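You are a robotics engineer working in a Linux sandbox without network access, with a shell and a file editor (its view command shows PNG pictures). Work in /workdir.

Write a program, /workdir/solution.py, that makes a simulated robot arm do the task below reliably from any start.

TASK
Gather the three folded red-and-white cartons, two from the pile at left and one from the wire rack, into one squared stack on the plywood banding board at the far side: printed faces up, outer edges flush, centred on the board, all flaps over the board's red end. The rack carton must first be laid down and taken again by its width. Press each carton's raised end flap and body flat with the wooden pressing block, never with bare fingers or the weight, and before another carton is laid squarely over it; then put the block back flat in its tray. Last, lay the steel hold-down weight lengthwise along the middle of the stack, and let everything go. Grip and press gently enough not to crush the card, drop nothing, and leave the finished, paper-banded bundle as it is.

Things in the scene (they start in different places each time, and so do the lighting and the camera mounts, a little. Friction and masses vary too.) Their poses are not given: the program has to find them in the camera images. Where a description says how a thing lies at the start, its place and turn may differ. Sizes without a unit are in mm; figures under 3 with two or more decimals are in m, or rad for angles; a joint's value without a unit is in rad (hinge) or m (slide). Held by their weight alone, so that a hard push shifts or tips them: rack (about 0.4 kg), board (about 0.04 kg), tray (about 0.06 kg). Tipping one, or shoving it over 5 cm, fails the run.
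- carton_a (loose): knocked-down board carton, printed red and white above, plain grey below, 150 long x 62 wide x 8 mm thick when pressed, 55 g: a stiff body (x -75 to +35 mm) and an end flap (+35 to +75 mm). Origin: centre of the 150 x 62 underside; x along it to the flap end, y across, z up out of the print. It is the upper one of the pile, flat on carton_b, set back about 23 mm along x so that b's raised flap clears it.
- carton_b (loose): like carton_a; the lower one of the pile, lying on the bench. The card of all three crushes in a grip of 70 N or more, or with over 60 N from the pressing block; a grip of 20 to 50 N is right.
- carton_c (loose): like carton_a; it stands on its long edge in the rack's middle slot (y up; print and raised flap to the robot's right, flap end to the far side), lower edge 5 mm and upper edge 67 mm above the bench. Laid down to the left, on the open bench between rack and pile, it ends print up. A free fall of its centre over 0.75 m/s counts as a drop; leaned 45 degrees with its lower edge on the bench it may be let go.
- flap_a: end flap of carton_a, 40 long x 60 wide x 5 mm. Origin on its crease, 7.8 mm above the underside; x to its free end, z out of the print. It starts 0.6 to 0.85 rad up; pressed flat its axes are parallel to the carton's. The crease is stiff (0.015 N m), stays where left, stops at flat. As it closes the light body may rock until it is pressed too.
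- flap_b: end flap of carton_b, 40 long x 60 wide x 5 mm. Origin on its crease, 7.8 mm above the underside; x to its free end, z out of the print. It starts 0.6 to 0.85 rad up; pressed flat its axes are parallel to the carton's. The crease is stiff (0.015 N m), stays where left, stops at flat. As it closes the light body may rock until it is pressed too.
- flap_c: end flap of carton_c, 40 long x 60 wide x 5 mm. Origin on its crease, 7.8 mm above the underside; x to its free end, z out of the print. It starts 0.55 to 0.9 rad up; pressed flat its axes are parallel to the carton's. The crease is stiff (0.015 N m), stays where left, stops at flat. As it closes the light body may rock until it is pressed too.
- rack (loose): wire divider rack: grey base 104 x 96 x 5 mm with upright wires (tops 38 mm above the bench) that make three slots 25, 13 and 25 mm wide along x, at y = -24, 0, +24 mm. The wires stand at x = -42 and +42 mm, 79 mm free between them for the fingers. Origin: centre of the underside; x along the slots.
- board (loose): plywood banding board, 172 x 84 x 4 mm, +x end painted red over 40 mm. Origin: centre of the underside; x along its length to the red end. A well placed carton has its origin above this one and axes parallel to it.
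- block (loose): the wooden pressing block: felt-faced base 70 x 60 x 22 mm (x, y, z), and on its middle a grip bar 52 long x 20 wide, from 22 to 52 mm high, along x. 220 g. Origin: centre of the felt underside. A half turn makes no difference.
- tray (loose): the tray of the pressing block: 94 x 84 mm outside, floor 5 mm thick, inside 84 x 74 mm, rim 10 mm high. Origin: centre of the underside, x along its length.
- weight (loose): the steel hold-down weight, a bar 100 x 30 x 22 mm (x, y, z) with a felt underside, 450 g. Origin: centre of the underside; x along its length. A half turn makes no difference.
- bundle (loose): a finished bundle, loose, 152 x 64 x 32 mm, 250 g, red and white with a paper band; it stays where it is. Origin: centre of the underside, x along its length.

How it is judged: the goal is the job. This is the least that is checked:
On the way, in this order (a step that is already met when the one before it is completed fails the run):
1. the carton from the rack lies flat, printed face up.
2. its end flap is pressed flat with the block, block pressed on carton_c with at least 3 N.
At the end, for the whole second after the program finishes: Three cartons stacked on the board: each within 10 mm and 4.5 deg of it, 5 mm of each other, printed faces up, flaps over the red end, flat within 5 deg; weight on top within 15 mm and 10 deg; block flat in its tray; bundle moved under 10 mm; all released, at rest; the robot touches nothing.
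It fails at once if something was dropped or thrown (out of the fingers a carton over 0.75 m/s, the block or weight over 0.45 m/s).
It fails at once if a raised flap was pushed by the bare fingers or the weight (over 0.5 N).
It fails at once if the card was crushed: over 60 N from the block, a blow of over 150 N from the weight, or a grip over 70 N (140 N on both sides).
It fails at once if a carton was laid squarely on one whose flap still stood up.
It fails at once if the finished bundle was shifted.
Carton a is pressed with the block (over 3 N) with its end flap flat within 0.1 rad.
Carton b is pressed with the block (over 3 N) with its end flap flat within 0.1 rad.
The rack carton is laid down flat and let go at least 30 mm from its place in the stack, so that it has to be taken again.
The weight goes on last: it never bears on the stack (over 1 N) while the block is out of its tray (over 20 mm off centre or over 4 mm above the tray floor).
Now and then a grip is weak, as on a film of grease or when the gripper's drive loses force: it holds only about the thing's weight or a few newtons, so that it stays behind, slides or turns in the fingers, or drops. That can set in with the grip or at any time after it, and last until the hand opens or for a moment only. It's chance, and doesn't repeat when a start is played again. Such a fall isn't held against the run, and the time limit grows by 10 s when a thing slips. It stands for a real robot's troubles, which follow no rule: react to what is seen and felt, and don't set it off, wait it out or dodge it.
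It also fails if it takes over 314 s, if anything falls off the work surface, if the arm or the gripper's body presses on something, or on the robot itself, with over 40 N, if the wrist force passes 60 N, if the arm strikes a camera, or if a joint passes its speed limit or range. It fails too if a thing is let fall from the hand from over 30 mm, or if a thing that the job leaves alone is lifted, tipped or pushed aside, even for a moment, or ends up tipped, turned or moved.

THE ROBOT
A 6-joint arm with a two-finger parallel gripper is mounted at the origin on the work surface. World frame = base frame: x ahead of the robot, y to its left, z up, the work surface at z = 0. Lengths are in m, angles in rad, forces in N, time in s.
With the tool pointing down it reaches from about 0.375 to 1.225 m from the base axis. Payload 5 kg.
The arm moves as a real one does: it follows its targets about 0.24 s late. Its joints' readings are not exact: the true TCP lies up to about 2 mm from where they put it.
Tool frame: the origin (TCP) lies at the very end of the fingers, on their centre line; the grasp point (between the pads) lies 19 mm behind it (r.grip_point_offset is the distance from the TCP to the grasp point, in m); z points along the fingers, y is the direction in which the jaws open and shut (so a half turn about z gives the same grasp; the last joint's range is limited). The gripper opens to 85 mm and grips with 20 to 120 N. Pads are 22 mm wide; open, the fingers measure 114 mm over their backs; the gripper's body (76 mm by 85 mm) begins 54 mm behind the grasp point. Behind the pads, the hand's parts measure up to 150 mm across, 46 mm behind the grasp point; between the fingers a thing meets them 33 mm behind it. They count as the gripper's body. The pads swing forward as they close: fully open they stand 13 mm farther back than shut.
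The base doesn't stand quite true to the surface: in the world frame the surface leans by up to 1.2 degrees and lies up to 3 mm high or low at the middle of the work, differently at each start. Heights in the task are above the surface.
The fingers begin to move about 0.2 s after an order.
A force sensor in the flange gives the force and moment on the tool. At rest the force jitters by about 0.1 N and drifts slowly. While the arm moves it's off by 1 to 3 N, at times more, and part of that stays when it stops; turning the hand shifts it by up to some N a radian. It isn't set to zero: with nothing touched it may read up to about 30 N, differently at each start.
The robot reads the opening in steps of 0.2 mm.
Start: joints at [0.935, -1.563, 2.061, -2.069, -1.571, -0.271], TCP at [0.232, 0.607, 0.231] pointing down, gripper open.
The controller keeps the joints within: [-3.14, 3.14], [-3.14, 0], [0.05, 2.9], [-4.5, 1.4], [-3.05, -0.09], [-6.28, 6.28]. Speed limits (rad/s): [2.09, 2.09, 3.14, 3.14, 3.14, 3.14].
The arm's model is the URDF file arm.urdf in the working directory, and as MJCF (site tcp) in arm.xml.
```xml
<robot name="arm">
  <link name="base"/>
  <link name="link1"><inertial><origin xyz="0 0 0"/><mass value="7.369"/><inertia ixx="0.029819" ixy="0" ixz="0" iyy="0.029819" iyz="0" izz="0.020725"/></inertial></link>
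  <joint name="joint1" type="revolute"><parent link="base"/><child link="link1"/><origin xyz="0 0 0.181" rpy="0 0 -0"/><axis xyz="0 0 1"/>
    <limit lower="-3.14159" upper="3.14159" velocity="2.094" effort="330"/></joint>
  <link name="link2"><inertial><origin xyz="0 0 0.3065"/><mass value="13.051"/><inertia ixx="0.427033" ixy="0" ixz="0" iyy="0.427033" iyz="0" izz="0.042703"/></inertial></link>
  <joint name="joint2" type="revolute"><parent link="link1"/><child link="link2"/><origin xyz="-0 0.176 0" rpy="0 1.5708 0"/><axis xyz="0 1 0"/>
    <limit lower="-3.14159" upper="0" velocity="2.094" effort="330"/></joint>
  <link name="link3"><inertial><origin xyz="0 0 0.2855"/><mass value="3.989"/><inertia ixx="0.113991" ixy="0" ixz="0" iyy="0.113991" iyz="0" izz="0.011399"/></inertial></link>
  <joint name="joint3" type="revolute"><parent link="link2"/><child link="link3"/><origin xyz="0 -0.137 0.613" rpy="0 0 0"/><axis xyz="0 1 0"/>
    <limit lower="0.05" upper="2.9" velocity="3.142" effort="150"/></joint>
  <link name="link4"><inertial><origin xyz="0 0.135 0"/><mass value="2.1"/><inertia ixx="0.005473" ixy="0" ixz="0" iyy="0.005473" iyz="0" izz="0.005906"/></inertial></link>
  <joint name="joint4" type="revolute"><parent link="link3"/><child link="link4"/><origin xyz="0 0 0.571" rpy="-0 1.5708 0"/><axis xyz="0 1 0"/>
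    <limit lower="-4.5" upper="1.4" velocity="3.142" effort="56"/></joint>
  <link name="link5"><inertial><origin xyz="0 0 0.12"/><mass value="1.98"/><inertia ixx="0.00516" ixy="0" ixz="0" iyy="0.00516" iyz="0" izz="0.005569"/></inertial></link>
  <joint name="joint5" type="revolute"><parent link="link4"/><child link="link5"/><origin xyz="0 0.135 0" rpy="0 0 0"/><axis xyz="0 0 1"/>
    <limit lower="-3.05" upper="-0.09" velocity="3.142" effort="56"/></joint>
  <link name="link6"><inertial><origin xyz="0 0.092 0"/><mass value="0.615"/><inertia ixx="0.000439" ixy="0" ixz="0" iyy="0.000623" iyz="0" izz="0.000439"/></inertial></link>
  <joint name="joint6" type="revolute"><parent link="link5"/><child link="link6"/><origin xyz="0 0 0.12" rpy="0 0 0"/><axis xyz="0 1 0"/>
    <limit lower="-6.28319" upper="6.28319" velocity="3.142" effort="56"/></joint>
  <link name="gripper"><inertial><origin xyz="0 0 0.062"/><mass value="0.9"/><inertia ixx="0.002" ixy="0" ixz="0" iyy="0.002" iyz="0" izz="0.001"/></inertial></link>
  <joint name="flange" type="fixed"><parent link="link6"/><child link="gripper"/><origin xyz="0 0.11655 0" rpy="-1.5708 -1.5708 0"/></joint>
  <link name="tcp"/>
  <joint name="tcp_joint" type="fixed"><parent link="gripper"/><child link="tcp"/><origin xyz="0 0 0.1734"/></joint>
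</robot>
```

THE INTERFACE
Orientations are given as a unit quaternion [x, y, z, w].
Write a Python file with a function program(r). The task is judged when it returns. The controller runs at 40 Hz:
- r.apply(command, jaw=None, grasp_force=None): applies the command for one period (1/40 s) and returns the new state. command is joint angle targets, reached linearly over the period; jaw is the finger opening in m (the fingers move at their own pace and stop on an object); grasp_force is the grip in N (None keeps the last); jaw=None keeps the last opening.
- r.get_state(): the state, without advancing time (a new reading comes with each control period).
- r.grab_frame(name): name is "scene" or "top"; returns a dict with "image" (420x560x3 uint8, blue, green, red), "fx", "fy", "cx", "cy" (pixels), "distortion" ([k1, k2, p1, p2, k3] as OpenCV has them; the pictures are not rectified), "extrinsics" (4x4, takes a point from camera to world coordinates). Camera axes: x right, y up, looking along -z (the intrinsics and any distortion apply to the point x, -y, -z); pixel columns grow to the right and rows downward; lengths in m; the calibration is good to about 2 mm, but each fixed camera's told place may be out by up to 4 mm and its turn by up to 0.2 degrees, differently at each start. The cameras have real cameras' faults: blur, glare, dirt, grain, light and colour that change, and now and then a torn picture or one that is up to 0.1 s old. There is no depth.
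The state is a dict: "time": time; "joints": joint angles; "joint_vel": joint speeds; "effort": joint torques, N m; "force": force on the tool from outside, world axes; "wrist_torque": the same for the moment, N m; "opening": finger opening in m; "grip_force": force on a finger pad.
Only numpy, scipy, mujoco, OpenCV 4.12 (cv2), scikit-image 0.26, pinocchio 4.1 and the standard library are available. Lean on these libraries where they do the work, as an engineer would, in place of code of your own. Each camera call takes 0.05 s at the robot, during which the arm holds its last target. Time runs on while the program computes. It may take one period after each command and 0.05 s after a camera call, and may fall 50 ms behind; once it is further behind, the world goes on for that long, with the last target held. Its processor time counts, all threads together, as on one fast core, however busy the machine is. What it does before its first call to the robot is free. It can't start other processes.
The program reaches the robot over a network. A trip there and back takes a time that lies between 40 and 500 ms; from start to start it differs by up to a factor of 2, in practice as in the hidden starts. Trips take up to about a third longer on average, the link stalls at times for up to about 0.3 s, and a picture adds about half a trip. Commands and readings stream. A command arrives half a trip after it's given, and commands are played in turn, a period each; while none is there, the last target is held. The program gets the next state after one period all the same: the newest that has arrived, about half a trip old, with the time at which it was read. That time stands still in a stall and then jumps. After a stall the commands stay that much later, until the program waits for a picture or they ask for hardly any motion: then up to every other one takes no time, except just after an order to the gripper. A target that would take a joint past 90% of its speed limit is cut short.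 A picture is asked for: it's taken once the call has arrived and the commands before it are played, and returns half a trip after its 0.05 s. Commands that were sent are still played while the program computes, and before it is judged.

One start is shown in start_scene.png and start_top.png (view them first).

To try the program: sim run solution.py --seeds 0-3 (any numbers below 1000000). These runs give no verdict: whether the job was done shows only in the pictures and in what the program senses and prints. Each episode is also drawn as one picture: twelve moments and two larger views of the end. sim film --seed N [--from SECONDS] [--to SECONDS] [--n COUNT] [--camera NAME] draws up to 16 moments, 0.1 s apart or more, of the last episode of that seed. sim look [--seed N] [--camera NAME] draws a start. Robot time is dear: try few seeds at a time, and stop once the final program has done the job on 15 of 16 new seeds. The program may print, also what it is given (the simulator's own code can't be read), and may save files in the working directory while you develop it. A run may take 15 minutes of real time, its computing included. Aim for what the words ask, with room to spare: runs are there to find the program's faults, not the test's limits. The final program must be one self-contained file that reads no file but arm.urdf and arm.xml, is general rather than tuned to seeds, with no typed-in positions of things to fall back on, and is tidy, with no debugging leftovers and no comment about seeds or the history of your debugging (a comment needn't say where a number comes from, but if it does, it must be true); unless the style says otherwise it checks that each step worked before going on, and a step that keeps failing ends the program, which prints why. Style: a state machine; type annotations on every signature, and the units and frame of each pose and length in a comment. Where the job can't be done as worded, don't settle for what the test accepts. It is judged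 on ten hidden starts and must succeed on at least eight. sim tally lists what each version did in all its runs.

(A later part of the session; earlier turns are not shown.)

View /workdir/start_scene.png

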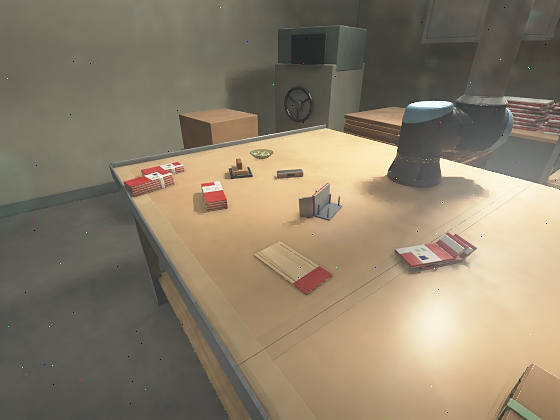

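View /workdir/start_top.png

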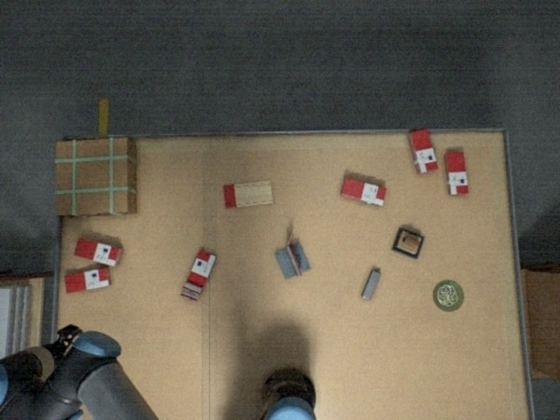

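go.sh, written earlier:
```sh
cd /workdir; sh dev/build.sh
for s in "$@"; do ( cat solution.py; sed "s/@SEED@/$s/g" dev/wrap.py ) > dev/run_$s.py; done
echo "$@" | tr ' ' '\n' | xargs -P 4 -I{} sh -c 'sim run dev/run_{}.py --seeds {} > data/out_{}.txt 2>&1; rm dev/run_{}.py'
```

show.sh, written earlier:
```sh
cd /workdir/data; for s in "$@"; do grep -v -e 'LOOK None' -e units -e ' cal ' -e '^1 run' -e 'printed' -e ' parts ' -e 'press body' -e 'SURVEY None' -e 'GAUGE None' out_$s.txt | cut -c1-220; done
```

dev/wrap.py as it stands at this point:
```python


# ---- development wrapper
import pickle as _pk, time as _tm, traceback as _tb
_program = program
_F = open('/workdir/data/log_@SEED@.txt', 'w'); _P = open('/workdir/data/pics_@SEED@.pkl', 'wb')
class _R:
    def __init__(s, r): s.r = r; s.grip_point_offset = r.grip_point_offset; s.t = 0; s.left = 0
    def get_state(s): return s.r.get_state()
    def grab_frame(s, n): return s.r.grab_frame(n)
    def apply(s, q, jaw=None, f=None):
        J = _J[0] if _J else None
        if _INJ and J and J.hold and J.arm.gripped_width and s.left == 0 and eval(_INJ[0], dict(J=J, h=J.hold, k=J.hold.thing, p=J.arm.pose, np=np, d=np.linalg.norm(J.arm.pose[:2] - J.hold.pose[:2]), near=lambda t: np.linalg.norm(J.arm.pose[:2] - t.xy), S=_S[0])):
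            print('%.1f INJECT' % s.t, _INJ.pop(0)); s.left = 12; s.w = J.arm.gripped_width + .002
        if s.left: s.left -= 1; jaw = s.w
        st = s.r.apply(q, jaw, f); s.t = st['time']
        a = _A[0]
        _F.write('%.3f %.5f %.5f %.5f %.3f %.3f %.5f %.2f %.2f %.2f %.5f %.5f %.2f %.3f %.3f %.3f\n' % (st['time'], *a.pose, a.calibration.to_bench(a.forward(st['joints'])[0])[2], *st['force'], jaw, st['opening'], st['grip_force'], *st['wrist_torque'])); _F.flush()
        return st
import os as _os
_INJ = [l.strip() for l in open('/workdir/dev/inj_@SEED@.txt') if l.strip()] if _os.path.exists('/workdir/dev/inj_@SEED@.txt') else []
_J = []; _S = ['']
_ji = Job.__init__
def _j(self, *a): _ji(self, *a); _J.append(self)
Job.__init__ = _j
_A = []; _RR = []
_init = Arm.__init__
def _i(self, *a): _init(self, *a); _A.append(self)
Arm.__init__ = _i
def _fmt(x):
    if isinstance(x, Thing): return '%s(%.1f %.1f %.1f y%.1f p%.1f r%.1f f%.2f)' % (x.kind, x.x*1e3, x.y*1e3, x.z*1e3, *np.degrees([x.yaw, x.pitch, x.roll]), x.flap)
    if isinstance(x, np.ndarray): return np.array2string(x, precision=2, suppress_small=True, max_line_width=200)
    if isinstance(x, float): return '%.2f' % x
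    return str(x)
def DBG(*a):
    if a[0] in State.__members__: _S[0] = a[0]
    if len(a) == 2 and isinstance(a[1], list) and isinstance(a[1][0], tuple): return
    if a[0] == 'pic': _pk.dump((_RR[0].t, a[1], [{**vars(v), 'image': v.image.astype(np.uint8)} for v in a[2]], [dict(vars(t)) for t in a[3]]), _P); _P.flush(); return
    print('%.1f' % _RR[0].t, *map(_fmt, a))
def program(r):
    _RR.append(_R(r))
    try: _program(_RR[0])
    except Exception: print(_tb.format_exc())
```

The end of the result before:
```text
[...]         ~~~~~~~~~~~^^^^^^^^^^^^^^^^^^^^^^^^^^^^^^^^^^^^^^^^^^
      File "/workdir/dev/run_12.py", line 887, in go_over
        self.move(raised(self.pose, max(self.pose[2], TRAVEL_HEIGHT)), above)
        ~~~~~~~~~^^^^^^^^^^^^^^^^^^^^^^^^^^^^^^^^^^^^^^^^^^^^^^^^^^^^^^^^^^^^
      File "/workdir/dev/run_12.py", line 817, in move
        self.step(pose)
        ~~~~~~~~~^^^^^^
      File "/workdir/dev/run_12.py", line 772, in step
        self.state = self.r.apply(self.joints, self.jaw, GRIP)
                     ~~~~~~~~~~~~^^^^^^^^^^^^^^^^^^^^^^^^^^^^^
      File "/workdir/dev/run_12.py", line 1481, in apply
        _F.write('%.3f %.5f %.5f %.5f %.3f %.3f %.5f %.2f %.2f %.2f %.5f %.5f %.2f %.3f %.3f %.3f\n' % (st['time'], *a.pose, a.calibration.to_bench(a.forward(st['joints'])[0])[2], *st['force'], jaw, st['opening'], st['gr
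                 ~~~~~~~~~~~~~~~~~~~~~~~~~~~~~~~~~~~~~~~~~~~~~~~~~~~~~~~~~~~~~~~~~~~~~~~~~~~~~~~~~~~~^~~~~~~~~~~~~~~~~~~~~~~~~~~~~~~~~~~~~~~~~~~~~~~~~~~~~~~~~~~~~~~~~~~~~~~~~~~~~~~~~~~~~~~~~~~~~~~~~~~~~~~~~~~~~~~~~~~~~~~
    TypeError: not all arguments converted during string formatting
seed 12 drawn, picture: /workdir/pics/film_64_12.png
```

```bash
cd /workdir/dev; sed -i 's/\*a.pose, a.cal/*a.pose[:4], a.pose[5], a.cal/' wrap.py; sh go.sh 9 10 11 12; sh show.sh 9 10 11 12
```

```text
seed 9: stopped at 261.65 s: the force at the wrist passed 60 N (261.65 s, 7.58 s of it while the program computed)
  peaks (forces smoothed over 0.04 s; joint_speed as a share of its limit): {'wrist_N': 61.58, 'joint_speed': 0.72}
    16.7 touch [455. 315.] 9.03 -2.07
    25.8 touch [760.  85.] 6.88 -0.28
    34.6 touch [ 410. -260.] 8.14 4.15
    35.7 LAY_DOWN carton(570.2 -28.3 36.0 y-6.4 p0.0 r90.0 f0.73)
    41.6 INJECT S=='LAY_DOWN' and d>0.012
    LAY_DOWN at 42 s: the thing slipped out of the fingers
    42.5 LET_GO None
    45.1   rival carton(572.0 -35.3 36.0 y-12.7 p0.0 r90.0 f0.73) 0.65
    45.1   rival carton(536.5 47.5 0.0 y29.0 p0.0 r0.0 f0.73) 0.30
    45.1   rival carton(516.2 53.5 19.7 y49.0 p-4.3 r19.2 f0.73) 0.25
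    45.1   rival carton(676.8 109.8 4.0 y102.5 p0.0 r0.0 f0.73) 0.64
    45.1   rival carton(683.0 90.6 -13.1 y105.8 p-0.4 r-16.0 f0.73) 0.93
    45.1   rival carton(502.5 -14.9 38.0 y-190.8 p0.0 r0.0 f0.73) 0.42
    45.1   rival carton(515.8 -21.9 19.9 y-185.0 p27.6 r-0.1 f0.73) 0.31
    45.1   rival carton(565.0 -38.9 38.0 y65.8 p0.0 r0.0 f0.73) 0.34
    45.1   rival carton(559.6 -40.4 38.7 y77.5 p0.6 r-36.2 f0.73) 0.48
    45.1   rival carton(671.1 161.5 0.0 y-66.2 p0.0 r0.0 f0.73) 0.47
    45.1   rival carton(674.1 136.9 -29.6 y-57.3 p-10.1 r41.2 f0.73) 0.45
    45.1   located carton(572.0 -35.3 36.0 y-12.7 p0.0 r90.0 f0.73) [0.84, 0.46]
    45.1 LAY_DOWN carton(572.0 -35.3 36.0 y-12.7 p0.0 r90.0 f0.73)
    LAY_DOWN at 53 s: no firm grip: 0 N at 4 mm
    53.2 LET_GO None
    56.5   rival carton(571.0 -35.1 36.0 y-16.0 p0.0 r90.0 f0.73) 0.67
    56.5   rival carton(562.6 -21.2 38.0 y-16.3 p0.0 r0.0 f0.73) 0.15
    56.5   rival carton(543.6 -15.4 31.4 y-18.0 p-7.8 r13.0 f0.73) 0.41
    56.5   rival carton(676.9 109.8 4.0 y102.6 p0.0 r0.0 f0.73) 0.64
    56.5   rival carton(682.6 91.1 -13.1 y105.4 p-0.6 r-15.7 f0.73) 0.93
    56.5   rival carton(559.2 -41.1 38.0 y70.7 p0.0 r0.0 f0.73) 0.32
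    56.5   rival carton(558.3 -40.4 39.8 y83.8 p7.8 r-33.5 f0.73) 0.42
    56.5   rival carton(502.7 -19.2 38.0 y-186.3 p0.0 r0.0 f0.73) 0.45
    56.5   rival carton(504.1 -18.4 43.0 y-187.3 p6.9 r-2.5 f0.73) 0.43
    56.5   rival carton(653.8 156.3 0.0 y-65.0 p0.0 r0.0 f0.73) 0.47
    56.5   rival carton(673.1 125.8 -9.1 y-53.7 p-16.7 r38.1 f0.73) 0.51
    56.5   located carton(571.0 -35.1 36.0 y-16.0 p0.0 r90.0 f0.73) [0.85, 0.48]
    56.5 LAY_DOWN carton(571.0 -35.1 36.0 y-16.0 p0.0 r90.0 f0.73)
    LAY_DOWN at 65 s: no firm grip: 0 N at 4 mm
    64.6 LET_GO None
    67.8   rival carton(570.8 -35.4 36.0 y-16.5 p0.0 r90.0 f0.73) 0.67
    67.8   rival carton(562.0 -23.0 38.0 y-17.3 p0.0 r0.0 f0.73) 0.15
    67.8   rival carton(544.9 -6.6 28.8 y-12.6 p-7.0 r46.2 f0.73) 0.63
    67.8   rival carton(676.8 109.8 4.0 y102.7 p0.0 r0.0 f0.73) 0.64
    67.8   rival carton(683.2 91.0 -12.8 y105.8 p-0.5 r-16.1 f0.73) 0.93
    67.8   rival carton(560.3 -41.5 38.0 y69.6 p0.0 r0.0 f0.73) 0.32
    67.8   rival carton(557.6 -41.1 40.1 y82.2 p10.6 r-32.8 f0.73) 0.39
    67.8   rival carton(502.9 -19.5 38.0 y-185.8 p0.0 r0.0 f0.73) 0.45
    67.8   rival carton(504.8 -19.0 41.9 y-186.2 p8.3 r-3.9 f0.73) 0.44
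    67.8   rival carton(653.5 156.2 0.0 y-65.0 p0.0 r0.0 f0.73) 0.47
    67.8   rival carton(669.7 133.9 -14.0 y-52.4 p-6.9 r39.0 f0.73) 0.46
    67.8   located carton(544.9 -6.6 28.8 y-12.6 p-7.0 r46.2 f0.73) [0.79, 0.53]
    67.8 LAY_DOWN carton(544.9 -6.6 28.8 y-12.6 p-7.0 r46.2 f0.73)
    93.3   lean -3.90
    98.1   located carton(469.3 205.5 0.0 y-1.2 p0.0 r0.0 f0.60) [0.95, 0.97]
    98.1 STACK carton(423.6 425.7 8.0 y-189.1 p0.0 r0.0 f0.88)
    111.4   set down 0.19
    114.2   located carton(400.6 432.9 0.0 y-189.9 p0.0 r0.0 f0.60) [0.91, 0.97]
    114.2   located carton(685.3 69.1 4.0 y106.7 p0.0 r0.0 f0.90) [0.97, 0.98]
    114.2 miss [ 3.87 -3.21] -0.05 shift [-2.6  -2.31  0.  ]
    114.2 TAKE_BLOCK None
    120.3 PRESS carton(469.3 205.5 0.0 y-1.2 p0.0 r0.0 f0.60)
    122.7 INJECT S=='PRESS' and d>0.15
    PRESS at 124 s: the thing slipped out of the fingers
    123.7 LET_GO None
    127.1   rival block(489.6 -473.7 5.0 y64.6 p0.0 r0.0 f0.00) 0.10
    127.1   rival block(367.4 -236.6 0.0 y136.5 p0.0 r0.0 f0.00) 0.08
    127.1   rival block(420.7 -318.6 0.0 y108.1 p0.0 r0.0 f0.00) 0.82
    127.1   rival block(203.4 -212.4 0.0 y70.3 p0.0 r0.0 f0.00) 0.43
    127.1   rival block(504.2 -241.2 0.0 y15.1 p0.0 r0.0 f0.00) 0.71
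    127.1   rival block(499.7 -250.7 34.6 y14.4 p-4.5 r-35.9 f0.00) 0.13
    127.1   rival block(236.4 -166.2 0.0 y107.5 p0.0 r0.0 f0.00) 0.42
    127.1   located block(420.7 -318.6 0.0 y108.1 p0.0 r0.0 f0.00) [0.88, 0.8]
    127.1   located carton(469.4 205.6 0.0 y-1.1 p0.0 r0.0 f0.60) [0.96, 0.97]
    127.1 TAKE_BLOCK None
    132.9 PRESS carton(469.4 205.6 0.0 y-1.1 p0.0 r0.0 f0.60)
    PRESS at 133 s: the grip went weak
    133.3 LET_GO None
    138.4   rival block(425.4 -316.5 0.0 y105.0 p0.0 r0.0 f0.00) 0.81
    138.4   rival block(425.4 -316.5 0.0 y105.0 p0.0 r0.0 f0.00) 0.81
    138.4   rival block(426.8 -330.1 0.0 y101.5 p0.0 r0.0 f0.00) 0.76
    138.4   rival block(500.8 -243.3 0.0 y14.4 p0.0 r0.0 f0.00) 0.73
    138.4   rival block(478.0 -221.9 29.2 y13.4 p13.2 r40.1 f0.00) 0.17
    138.4   rival block(383.2 -533.1 0.0 y123.3 p0.0 r0.0 f0.00) 0.40
    138.4   rival block(220.4 -399.1 0.0 y15.5 p0.0 r0.0 f0.00) 0.35
    138.4   located block(425.4 -316.5 0.0 y105.0 p0.0 r0.0 f0.00) [0.85, 0.81]
    138.4   located carton(469.4 205.5 0.0 y-1.2 p0.0 r0.0 f0.60) [0.95, 0.97]
    138.4 TAKE_BLOCK None
    144.1 PRESS carton(469.4 205.5 0.0 y-1.2 p0.0 r0.0 f0.60)
    153.5   press flap -0.29
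    156.7 PRESS carton(400.6 432.9 0.0 y-189.9 p0.0 r0.0 f0.60)
    164.1   press flap 0.32
    167.2 PRESS carton(685.3 69.1 4.0 y106.7 p0.0 r0.0 f0.90)
    176.2   press flap -0.20
    179.4 RETURN_BLOCK None
    188.3   set down 0.53
    191.0   located block(493.6 -475.0 5.0 y89.3 p0.0 r0.0 f0.00) [0.81, 0.83]
    191.0   located carton(469.8 205.7 0.0 y-1.0 p0.0 r0.0 f0.00) [0.96, 0.97]
    191.0   located carton(400.6 433.1 0.0 y-190.2 p0.0 r0.0 f0.00) [0.88, 0.96]
    191.0   located carton(686.0 68.6 4.0 y106.8 p0.0 r0.0 f0.00) [0.96, 0.98]
    191.0 STACK carton(686.0 68.6 4.0 y106.8 p0.0 r0.0 f0.00)
    202.1   set down 0.35
    204.9   located carton(683.5 64.5 4.0 y106.8 p0.0 r0.0 f0.00) [0.96, 0.98]
    204.9 miss [-0.02 -0.15] 0.04 shift [-2.69 -2.27  0.  ]
    204.9 STACK carton(400.6 433.1 0.0 y-190.2 p0.0 r0.0 f0.00)
    219.3   set down 0.15
    222.1   located carton(683.4 64.7 12.0 y106.6 p0.0 r0.0 f0.00) [0.97, 0.98]
    222.1 miss [ 0.16 -0.02] -0.13 shift [-2.68 -2.39  0.  ]
    222.1 STACK carton(469.8 205.7 0.0 y-1.0 p0.0 r0.0 f0.00)
    235.4   set down 0.46
    238.2   located carton(683.5 64.3 20.0 y106.6 p0.0 r0.0 f0.00) [0.97, 0.98]
    238.2 miss [-0.22 -0.02] -0.15 shift [-2.75 -2.29  0.  ]
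    238.2 WEIGH_DOWN None
    WEIGH_DOWN at 245 s: the thing slipped out of the fingers
    245.2 LET_GO None
    248.4   rival weight(506.6 -228.5 0.0 y15.5 p0.0 r0.0 f0.00) 0.92
    248.4   rival weight(506.6 -228.5 0.0 y15.5 p0.0 r0.0 f0.00) 0.92
    248.4   rival weight(506.6 -228.5 0.0 y15.5 p0.0 r0.0 f0.00) 0.92
    248.4   rival weight(542.9 -50.9 38.0 y145.4 p0.0 r0.0 f0.00) 0.45
    248.4   rival weight(540.9 -52.7 56.3 y147.8 p-2.9 r4.3 f0.00) 0.40
    248.4   rival weight(360.6 -360.8 0.0 y138.5 p0.0 r0.0 f0.00) 0.34
    248.4   rival weight(507.7 -228.0 0.0 y15.3 p0.0 r0.0 f0.00) 0.93
    248.4   located weight(506.6 -228.5 0.0 y15.5 p0.0 r0.0 f0.00) [0.93, 0.89]
    248.4   located carton(683.5 64.3 20.0 y106.6 p0.0 r0.0 f0.00) [0.97, 0.98]
    248.4 WEIGH_DOWN None
    260.0 INJECT S=='WEIGH_DOWN' and near(J.board)<0.02
seed 9 drawn, picture: /workdir/pics/film_68_9.png
seed 10: ran (193.72 s, 4.62 s of it while the program computed)
  peaks (forces smoothed over 0.04 s; joint_speed as a share of its limit): {'wrist_N': 24.95, 'joint_speed': 0.64}
    14.7 touch [465. 255.] 9.73 1.74
    24.6 touch [735.  45.] 7.87 -0.25
    36.8 touch [ 335. -245.] 8.60 2.39
    38.0 LAY_DOWN carton(497.4 -41.0 36.0 y8.5 p0.0 r90.0 f0.73)
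    43.9 INJECT S=='LAY_DOWN' and d>0.04
    LAY_DOWN at 45 s: the thing slipped out of the fingers
    44.8 LET_GO None
    47.8   rival carton(500.5 -15.8 36.0 y34.4 p0.0 r90.0 f0.73) 0.73
    47.8   rival carton(479.8 37.1 0.0 y7.8 p0.0 r0.0 f0.73) 0.96
    47.8   rival carton(479.8 37.1 0.0 y7.8 p0.0 r0.0 f0.73) 0.96
    47.8   rival carton(661.8 89.2 4.0 y106.8 p0.0 r0.0 f0.73) 0.63
    47.8   rival carton(661.3 57.2 -13.1 y109.1 p4.2 r-19.7 f0.73) 0.48
    47.8   rival carton(630.4 130.3 0.0 y-64.8 p0.0 r0.0 f0.73) 0.49
    47.8   rival carton(636.9 111.5 -7.3 y-60.4 p-12.7 r39.6 f0.73) 0.55
    47.8   rival carton(438.5 27.3 0.0 y-172.4 p0.0 r0.0 f0.73) 0.63
    47.8   located carton(479.8 37.0 0.0 y7.7 p0.0 r0.0 f0.70) [0.95, 0.97]
    47.8 STACK carton(547.1 350.7 8.0 y104.5 p0.0 r0.0 f0.65)
    61.0   set down 0.17
    63.9   located carton(544.7 376.0 0.0 y102.5 p0.0 r0.0 f0.70) [0.96, 0.97]
    63.9   located carton(661.3 37.5 4.0 y105.6 p0.0 r0.0 f0.70) [0.96, 0.98]
    63.9 miss [-0.77 -2.34] -0.49 shift [-2.1 -0.6  0. ]
    63.9 TAKE_BLOCK None
    69.1 PRESS carton(479.8 37.0 0.0 y7.7 p0.0 r0.0 f0.70)
    82.0   press flap 2.19
    85.3 PRESS carton(544.7 376.0 0.0 y102.5 p0.0 r0.0 f0.70)
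    93.0   press flap 0.47
    96.2 PRESS carton(661.3 37.5 4.0 y105.6 p0.0 r0.0 f0.70)
    104.5   press flap -0.17
    107.6 RETURN_BLOCK None
    114.5   set down 0.22
    117.2   located block(471.9 -273.6 5.0 y93.5 p0.0 r0.0 f0.00) [0.82, 0.86]
    117.2   located carton(480.2 36.9 0.0 y7.7 p0.0 r0.0 f0.00) [0.97, 0.98]
    117.2   located carton(545.0 376.1 0.0 y102.2 p0.0 r0.0 f0.00) [0.96, 0.97]
    117.2   located carton(661.8 37.1 4.0 y105.7 p0.0 r0.0 f0.00) [0.97, 0.98]
    117.2 STACK carton(661.8 37.1 4.0 y105.7 p0.0 r0.0 f0.00)
    127.7   set down 0.35
    130.6   located carton(659.1 37.7 4.0 y106.1 p0.0 r0.0 f0.00) [0.97, 0.98]
    130.6 miss [ 0.04 -0.28] -0.02 shift [-2.25 -0.65  0.  ]
    130.6 STACK carton(545.0 376.1 0.0 y102.2 p0.0 r0.0 f0.00)
    140.1 INJECT S=='STACK' and k is J.lower and near(J.board)<0.09
    STACK at 141 s: the thing slipped out of the fingers
    140.9 LET_GO None
    144.4   rival carton(545.0 376.2 0.0 y103.5 p0.0 r0.0 f0.00) -0.03
    144.4   rival carton(710.8 52.9 4.0 y77.2 p0.0 r0.0 f0.00) 0.57
    144.4   rival carton(740.7 54.2 0.2 y105.9 p0.3 r0.4 f0.00) 0.98
    144.4   rival carton(740.7 54.1 0.0 y105.8 p0.0 r0.0 f0.00) 0.97
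    144.4   rival carton(658.5 38.5 12.0 y106.0 p0.0 r0.0 f0.00) 0.82
    144.4   rival carton(659.2 38.0 4.3 y105.9 p-0.1 r0.2 f0.00) 0.98
    144.4   rival carton(749.7 11.8 0.0 y-14.9 p0.0 r0.0 f0.00) 0.56
    144.4   rival carton(746.1 10.3 -1.6 y-16.0 p21.8 r-11.4 f0.00) 0.53
    144.4   rival carton(727.7 102.5 0.0 y-73.8 p0.0 r0.0 f0.00) 0.56
    144.4   located carton(740.7 54.2 0.0 y105.9 p0.0 r0.0 f0.00) [0.97, 0.98]
    144.4 STACK carton(740.7 54.2 0.0 y105.9 p0.0 r0.0 f0.00)
    155.4   set down 0.40
    158.3   located carton(659.0 37.8 12.0 y105.8 p0.0 r0.0 f0.00) [0.98, 0.98]
    158.3 miss [0.17 0.13] -0.27 shift [-2.19 -0.63  0.  ]
    158.3 STACK carton(480.2 36.9 0.0 y7.7 p0.0 r0.0 f0.00)
    171.6   set down 0.68
    174.4   located carton(658.9 38.2 20.0 y105.8 p0.0 r0.0 f0.00) [0.97, 0.98]
    174.4 miss [0.55 0.09] -0.28 shift [-2.03 -1.01  0.  ]
    174.4 WEIGH_DOWN None
    187.6   set down 0.01
    190.4   located weight(660.2 38.9 28.0 y106.5 p0.0 r0.0 f0.00) [0.93, 0.8]
    190.4   located carton(660.0 38.7 20.0 y105.9 p0.0 r0.0 f0.00) [0.95, 0.95]
    Done: the cartons are pressed, stacked and weighed down.
seed 10 drawn, picture: /workdir/pics/film_66_10.png
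seed 11: stopped at 129.06 s: the force at the wrist passed 60 N (129.06 s, 3.69 s of it while the program computed)
  peaks (forces smoothed over 0.04 s; joint_speed as a share of its limit): {'wrist_N': 60.04, 'joint_speed': 0.78}
    20.7 touch [510. 140.] 8.64 -2.39
    29.0 touch [745. -70.] 5.96 1.40
    46.5 touch [ 295. -295.] 11.03 2.09
    47.6 LAY_DOWN carton(531.4 -38.9 36.0 y-37.5 p0.0 r90.0 f0.73)
    61.4   lean 0.47
    66.5   located carton(577.0 126.1 0.0 y-1.4 p0.0 r0.0 f0.60) [0.96, 0.91]
    66.5 STACK carton(435.6 216.3 8.0 y60.1 p0.0 r0.0 f0.63)
    75.5 INJECT S=='STACK' and k is J.upper and d>0.08
    STACK at 76 s: the thing slipped out of the fingers
    76.4 LET_GO None
    79.9   located carton(446.5 236.1 0.0 y60.5 p0.0 r0.0 f0.80) [0.94, 0.89]
    79.9   rival carton(443.8 232.7 8.0 y58.9 p0.0 r0.0 f0.63) 0.63
    79.9   rival carton(376.8 298.1 0.0 y65.4 p0.0 r0.0 f0.63) 0.36
    79.9   rival carton(448.8 235.4 8.0 y59.8 p0.0 r0.0 f0.63) 0.76
    79.9   rival carton(447.2 236.4 1.4 y59.3 p-1.6 r0.9 f0.63) 0.92
    79.9   rival carton(577.4 125.4 8.0 y-0.7 p0.0 r0.0 f0.63) 0.78
    79.9   rival carton(594.1 127.4 -14.3 y3.2 p-1.8 r12.0 f0.63) 0.75
    79.9   rival carton(370.8 283.6 0.0 y63.8 p0.0 r0.0 f0.63) 0.93
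    79.9   rival carton(407.0 191.7 8.0 y-43.8 p0.0 r0.0 f0.63) 0.52
    79.9   rival carton(408.1 226.0 0.2 y-7.1 p0.6 r11.1 f0.63) 0.63
    79.9   located carton(370.4 283.0 0.0 y64.0 p0.0 r0.0 f0.60) [0.92, 0.94]
    79.9 STACK carton(370.4 283.0 0.0 y64.0 p0.0 r0.0 f0.60)
    97.8   set down 0.13
    100.8   located carton(446.5 236.2 0.0 y60.4 p0.0 r0.0 f0.80) [0.94, 0.93]
    100.8   located carton(666.6 -69.4 4.0 y89.2 p0.0 r0.0 f0.60) [0.96, 0.98]
    100.8 miss [0.52 0.56] -0.18 shift [ 0.61 -0.29  0.  ]
    100.8 TAKE_BLOCK None
    106.7 PRESS carton(577.0 126.1 0.0 y-1.4 p0.0 r0.0 f0.60)
    120.3   press flap 0.19
    123.8 PRESS carton(446.5 236.2 0.0 y60.4 p0.0 r0.0 f0.80)
    127.8 INJECT S=='PRESS' and near(J.lower)<0.04 and p[2]<0.072
    PRESS at 129 s: the thing slipped out of the fingers
    128.8 LET_GO None
seed 11 drawn, picture: /workdir/pics/film_67_11.png
seed 12: ran (218.22 s, 6.85 s of it while the program computed)
  peaks (forces smoothed over 0.04 s; joint_speed as a share of its limit): {'wrist_N': 27.78, 'joint_speed': 0.74}
    13.1 touch [515. 330.] 9.01 0.86
    20.5 touch [745. 125.] 5.79 0.88
    32.1 touch [ 400. -125.] 7.71 1.26
    33.2 LAY_DOWN carton(518.9 12.4 36.0 y-2.9 p0.0 r90.0 f0.73)
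    38.8 INJECT S=='LAY_DOWN' and d>0.002
    LAY_DOWN at 40 s: the thing slipped out of the fingers
    39.6 LET_GO None
    42.3   rival carton(520.5 15.4 36.0 y-1.3 p0.0 r90.0 f0.73) 0.86
    42.3   rival carton(514.5 33.5 38.0 y-8.6 p0.0 r0.0 f0.73) 0.16
    42.3   rival carton(529.0 30.2 45.6 y-5.9 p4.1 r-24.8 f0.73) 0.23
    42.3   rival carton(666.9 165.4 4.0 y100.9 p0.0 r0.0 f0.73) 0.63
    42.3   rival carton(656.6 154.3 -12.4 y99.5 p-2.8 r8.7 f0.73) 0.68
    42.3   rival carton(635.1 210.7 0.0 y-63.1 p0.0 r0.0 f0.73) 0.46
    42.3   rival carton(650.2 208.2 -23.1 y-52.0 p7.9 r41.8 f0.73) 0.51
    42.3   rival carton(446.1 -169.5 0.0 y86.8 p0.0 r0.0 f0.73) 0.39
    42.3   rival carton(450.3 -172.5 13.5 y77.4 p8.1 r-53.0 f0.73) 0.28
    42.3   rival carton(688.6 46.0 0.0 y-36.3 p0.0 r0.0 f0.73) 0.28
    42.3   rival carton(706.9 67.9 -16.8 y-49.3 p-28.2 r43.5 f0.73) 0.33
    42.3   located carton(520.5 15.4 36.0 y-1.3 p0.0 r90.0 f0.73) [0.83, 0.88]
    42.3 LAY_DOWN carton(520.5 15.4 36.0 y-1.3 p0.0 r90.0 f0.73)
    LAY_DOWN at 49 s: the grip went weak
    49.1 LET_GO None
    53.4   rival carton(518.0 19.1 36.0 y-0.4 p0.0 r90.0 f0.73) 0.83
    53.4   rival carton(525.0 14.5 38.0 y-6.4 p0.0 r0.0 f0.73) 0.28
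    53.4   rival carton(537.8 35.7 49.6 y-11.6 p4.9 r-9.5 f0.73) 0.24
    53.4   rival carton(666.7 164.8 4.0 y101.1 p0.0 r0.0 f0.73) 0.63
    53.4   rival carton(654.7 152.1 -14.1 y99.6 p-2.5 r10.4 f0.73) 0.71
    53.4   rival carton(618.1 200.8 4.0 y-44.1 p0.0 r0.0 f0.73) 0.50
    53.4   rival carton(635.2 206.9 -9.9 y-45.3 p12.7 r80.5 f0.73) 0.50
    53.4   rival carton(440.0 -168.6 22.0 y116.4 p0.0 r0.0 f0.73) 0.36
    53.4   rival carton(446.2 -173.1 8.3 y126.2 p25.4 r-27.8 f0.73) 0.48
    53.4   rival carton(688.3 45.5 0.0 y-36.5 p0.0 r0.0 f0.73) 0.29
    53.4   rival carton(707.0 67.8 -17.1 y-51.4 p-25.9 r40.5 f0.73) 0.41
    53.4   located carton(518.0 19.1 36.0 y-0.4 p0.0 r90.0 f0.73) [0.76, 0.89]
    53.4 LAY_DOWN carton(518.0 19.1 36.0 y-0.4 p0.0 r90.0 f0.73)
    68.6   lean 0.13
    73.4   located carton(459.6 189.1 0.0 y-1.5 p0.0 r0.0 f0.70) [0.97, 0.98]
    73.4 STACK carton(433.6 444.1 8.0 y-101.9 p0.0 r0.0 f0.86)
    86.4   set down 0.31
    89.3   located carton(429.0 421.4 0.0 y-101.0 p0.0 r0.0 f0.60) [0.97, 0.97]
    89.3   located carton(670.4 123.0 4.0 y102.7 p0.0 r0.0 f0.80) [0.97, 0.98]
    89.3 miss [ 3.28 -2.76] -0.20 shift [-2.26 -1.68  0.  ]
    89.3 TAKE_BLOCK None
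    94.6 PRESS carton(459.6 189.1 0.0 y-1.5 p0.0 r0.0 f0.70)
    106.3   press flap -0.32
    109.5 PRESS carton(429.0 421.4 0.0 y-101.0 p0.0 r0.0 f0.60)
    116.8   press flap 0.12
    119.8 PRESS carton(670.4 123.0 4.0 y102.7 p0.0 r0.0 f0.80)
    128.8   press flap -0.26
    131.7 RETURN_BLOCK None
    138.0   set down 0.39
    140.6   located block(603.1 -290.3 5.0 y102.2 p0.0 r0.0 f0.00) [0.79, 0.83]
    140.6   located carton(459.9 189.2 0.0 y-1.5 p0.0 r0.0 f0.00) [0.97, 0.99]
    140.6   located carton(429.3 421.3 0.0 y-100.6 p0.0 r0.0 f0.00) [0.97, 0.98]
    140.6   located carton(671.2 123.3 4.0 y102.5 p0.0 r0.0 f0.00) [0.97, 0.99]
    140.6 STACK carton(671.2 123.3 4.0 y102.5 p0.0 r0.0 f0.00)
    150.0   set down 0.33
    152.9   located carton(668.7 119.1 4.0 y102.8 p0.0 r0.0 f0.00) [0.97, 0.99]
    152.9 miss [-0.09 -0.23] -0.11 shift [-2.39 -1.68  0.  ]
    152.9 STACK carton(429.3 421.3 0.0 y-100.6 p0.0 r0.0 f0.00)
    165.2   set down 0.22
    168.1   located carton(668.8 119.5 12.0 y102.5 p0.0 r0.0 f0.00) [0.97, 0.98]
    168.1 miss [ 0.3 -0.2] -0.27 shift [-2.47 -1.81  0.  ]
    168.1 STACK carton(459.9 189.2 0.0 y-1.5 p0.0 r0.0 f0.00)
    177.4 INJECT S=='STACK' and k is J.rack_carton and near(J.board)<0.035
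    STACK at 178 s: the thing slipped out of the fingers
    178.2 LET_GO None
    181.6   rival carton(451.9 186.4 0.0 y8.4 p0.0 r0.0 f0.00) 0.25
    181.6   rival carton(714.4 118.1 20.0 y102.4 p0.0 r0.0 f0.00) 0.83
    181.6   rival carton(712.8 116.8 14.1 y100.7 p1.1 r25.3 f0.00) 0.97
    181.6   rival carton(713.3 115.7 0.0 y100.2 p0.0 r0.0 f0.00) 0.85
    181.6   rival carton(712.8 116.8 14.1 y100.7 p1.1 r25.3 f0.00) 0.97
    181.6   rival carton(699.6 117.8 20.0 y89.3 p0.0 r0.0 f0.00) 0.64
    181.6   rival carton(712.8 116.8 14.1 y100.7 p1.1 r25.3 f0.00) 0.97
    181.6   rival carton(720.6 75.6 0.0 y-80.2 p0.0 r0.0 f0.00) 0.43
    181.6   rival carton(721.3 75.5 12.5 y-79.2 p-0.3 r-20.3 f0.00) 0.50
    181.6   rival carton(711.4 167.0 0.0 y-85.3 p0.0 r0.0 f0.00) 0.42
    181.6   rival carton(708.2 163.0 -6.1 y-79.5 p-5.4 r4.5 f0.00) 0.47
    181.6   located carton(712.8 116.8 14.1 y100.7 p1.1 r25.3 f0.00) [0.97, 0.97]
    181.6 STACK carton(712.8 116.8 14.1 y100.7 p1.1 r25.3 f0.00)
    197.1   set down 0.48
    199.9   located carton(669.1 119.2 20.0 y102.1 p0.0 r0.0 f0.00) [0.97, 0.98]
    199.9 miss [ 0.  -0.4] -0.65 shift [-2.64 -1.83  0.  ]
    199.9 WEIGH_DOWN None
    212.0   set down -0.04
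    214.8   located weight(669.0 122.0 28.0 y102.1 p0.0 r0.0 f0.00) [0.93, 0.85]
    214.8   located carton(669.4 119.3 20.0 y102.0 p0.0 r0.0 f0.00) [0.96, 0.95]
    Done: the cartons are pressed, stacked and weighed down.
seed 12 drawn, picture: /workdir/pics/film_65_12.png
```

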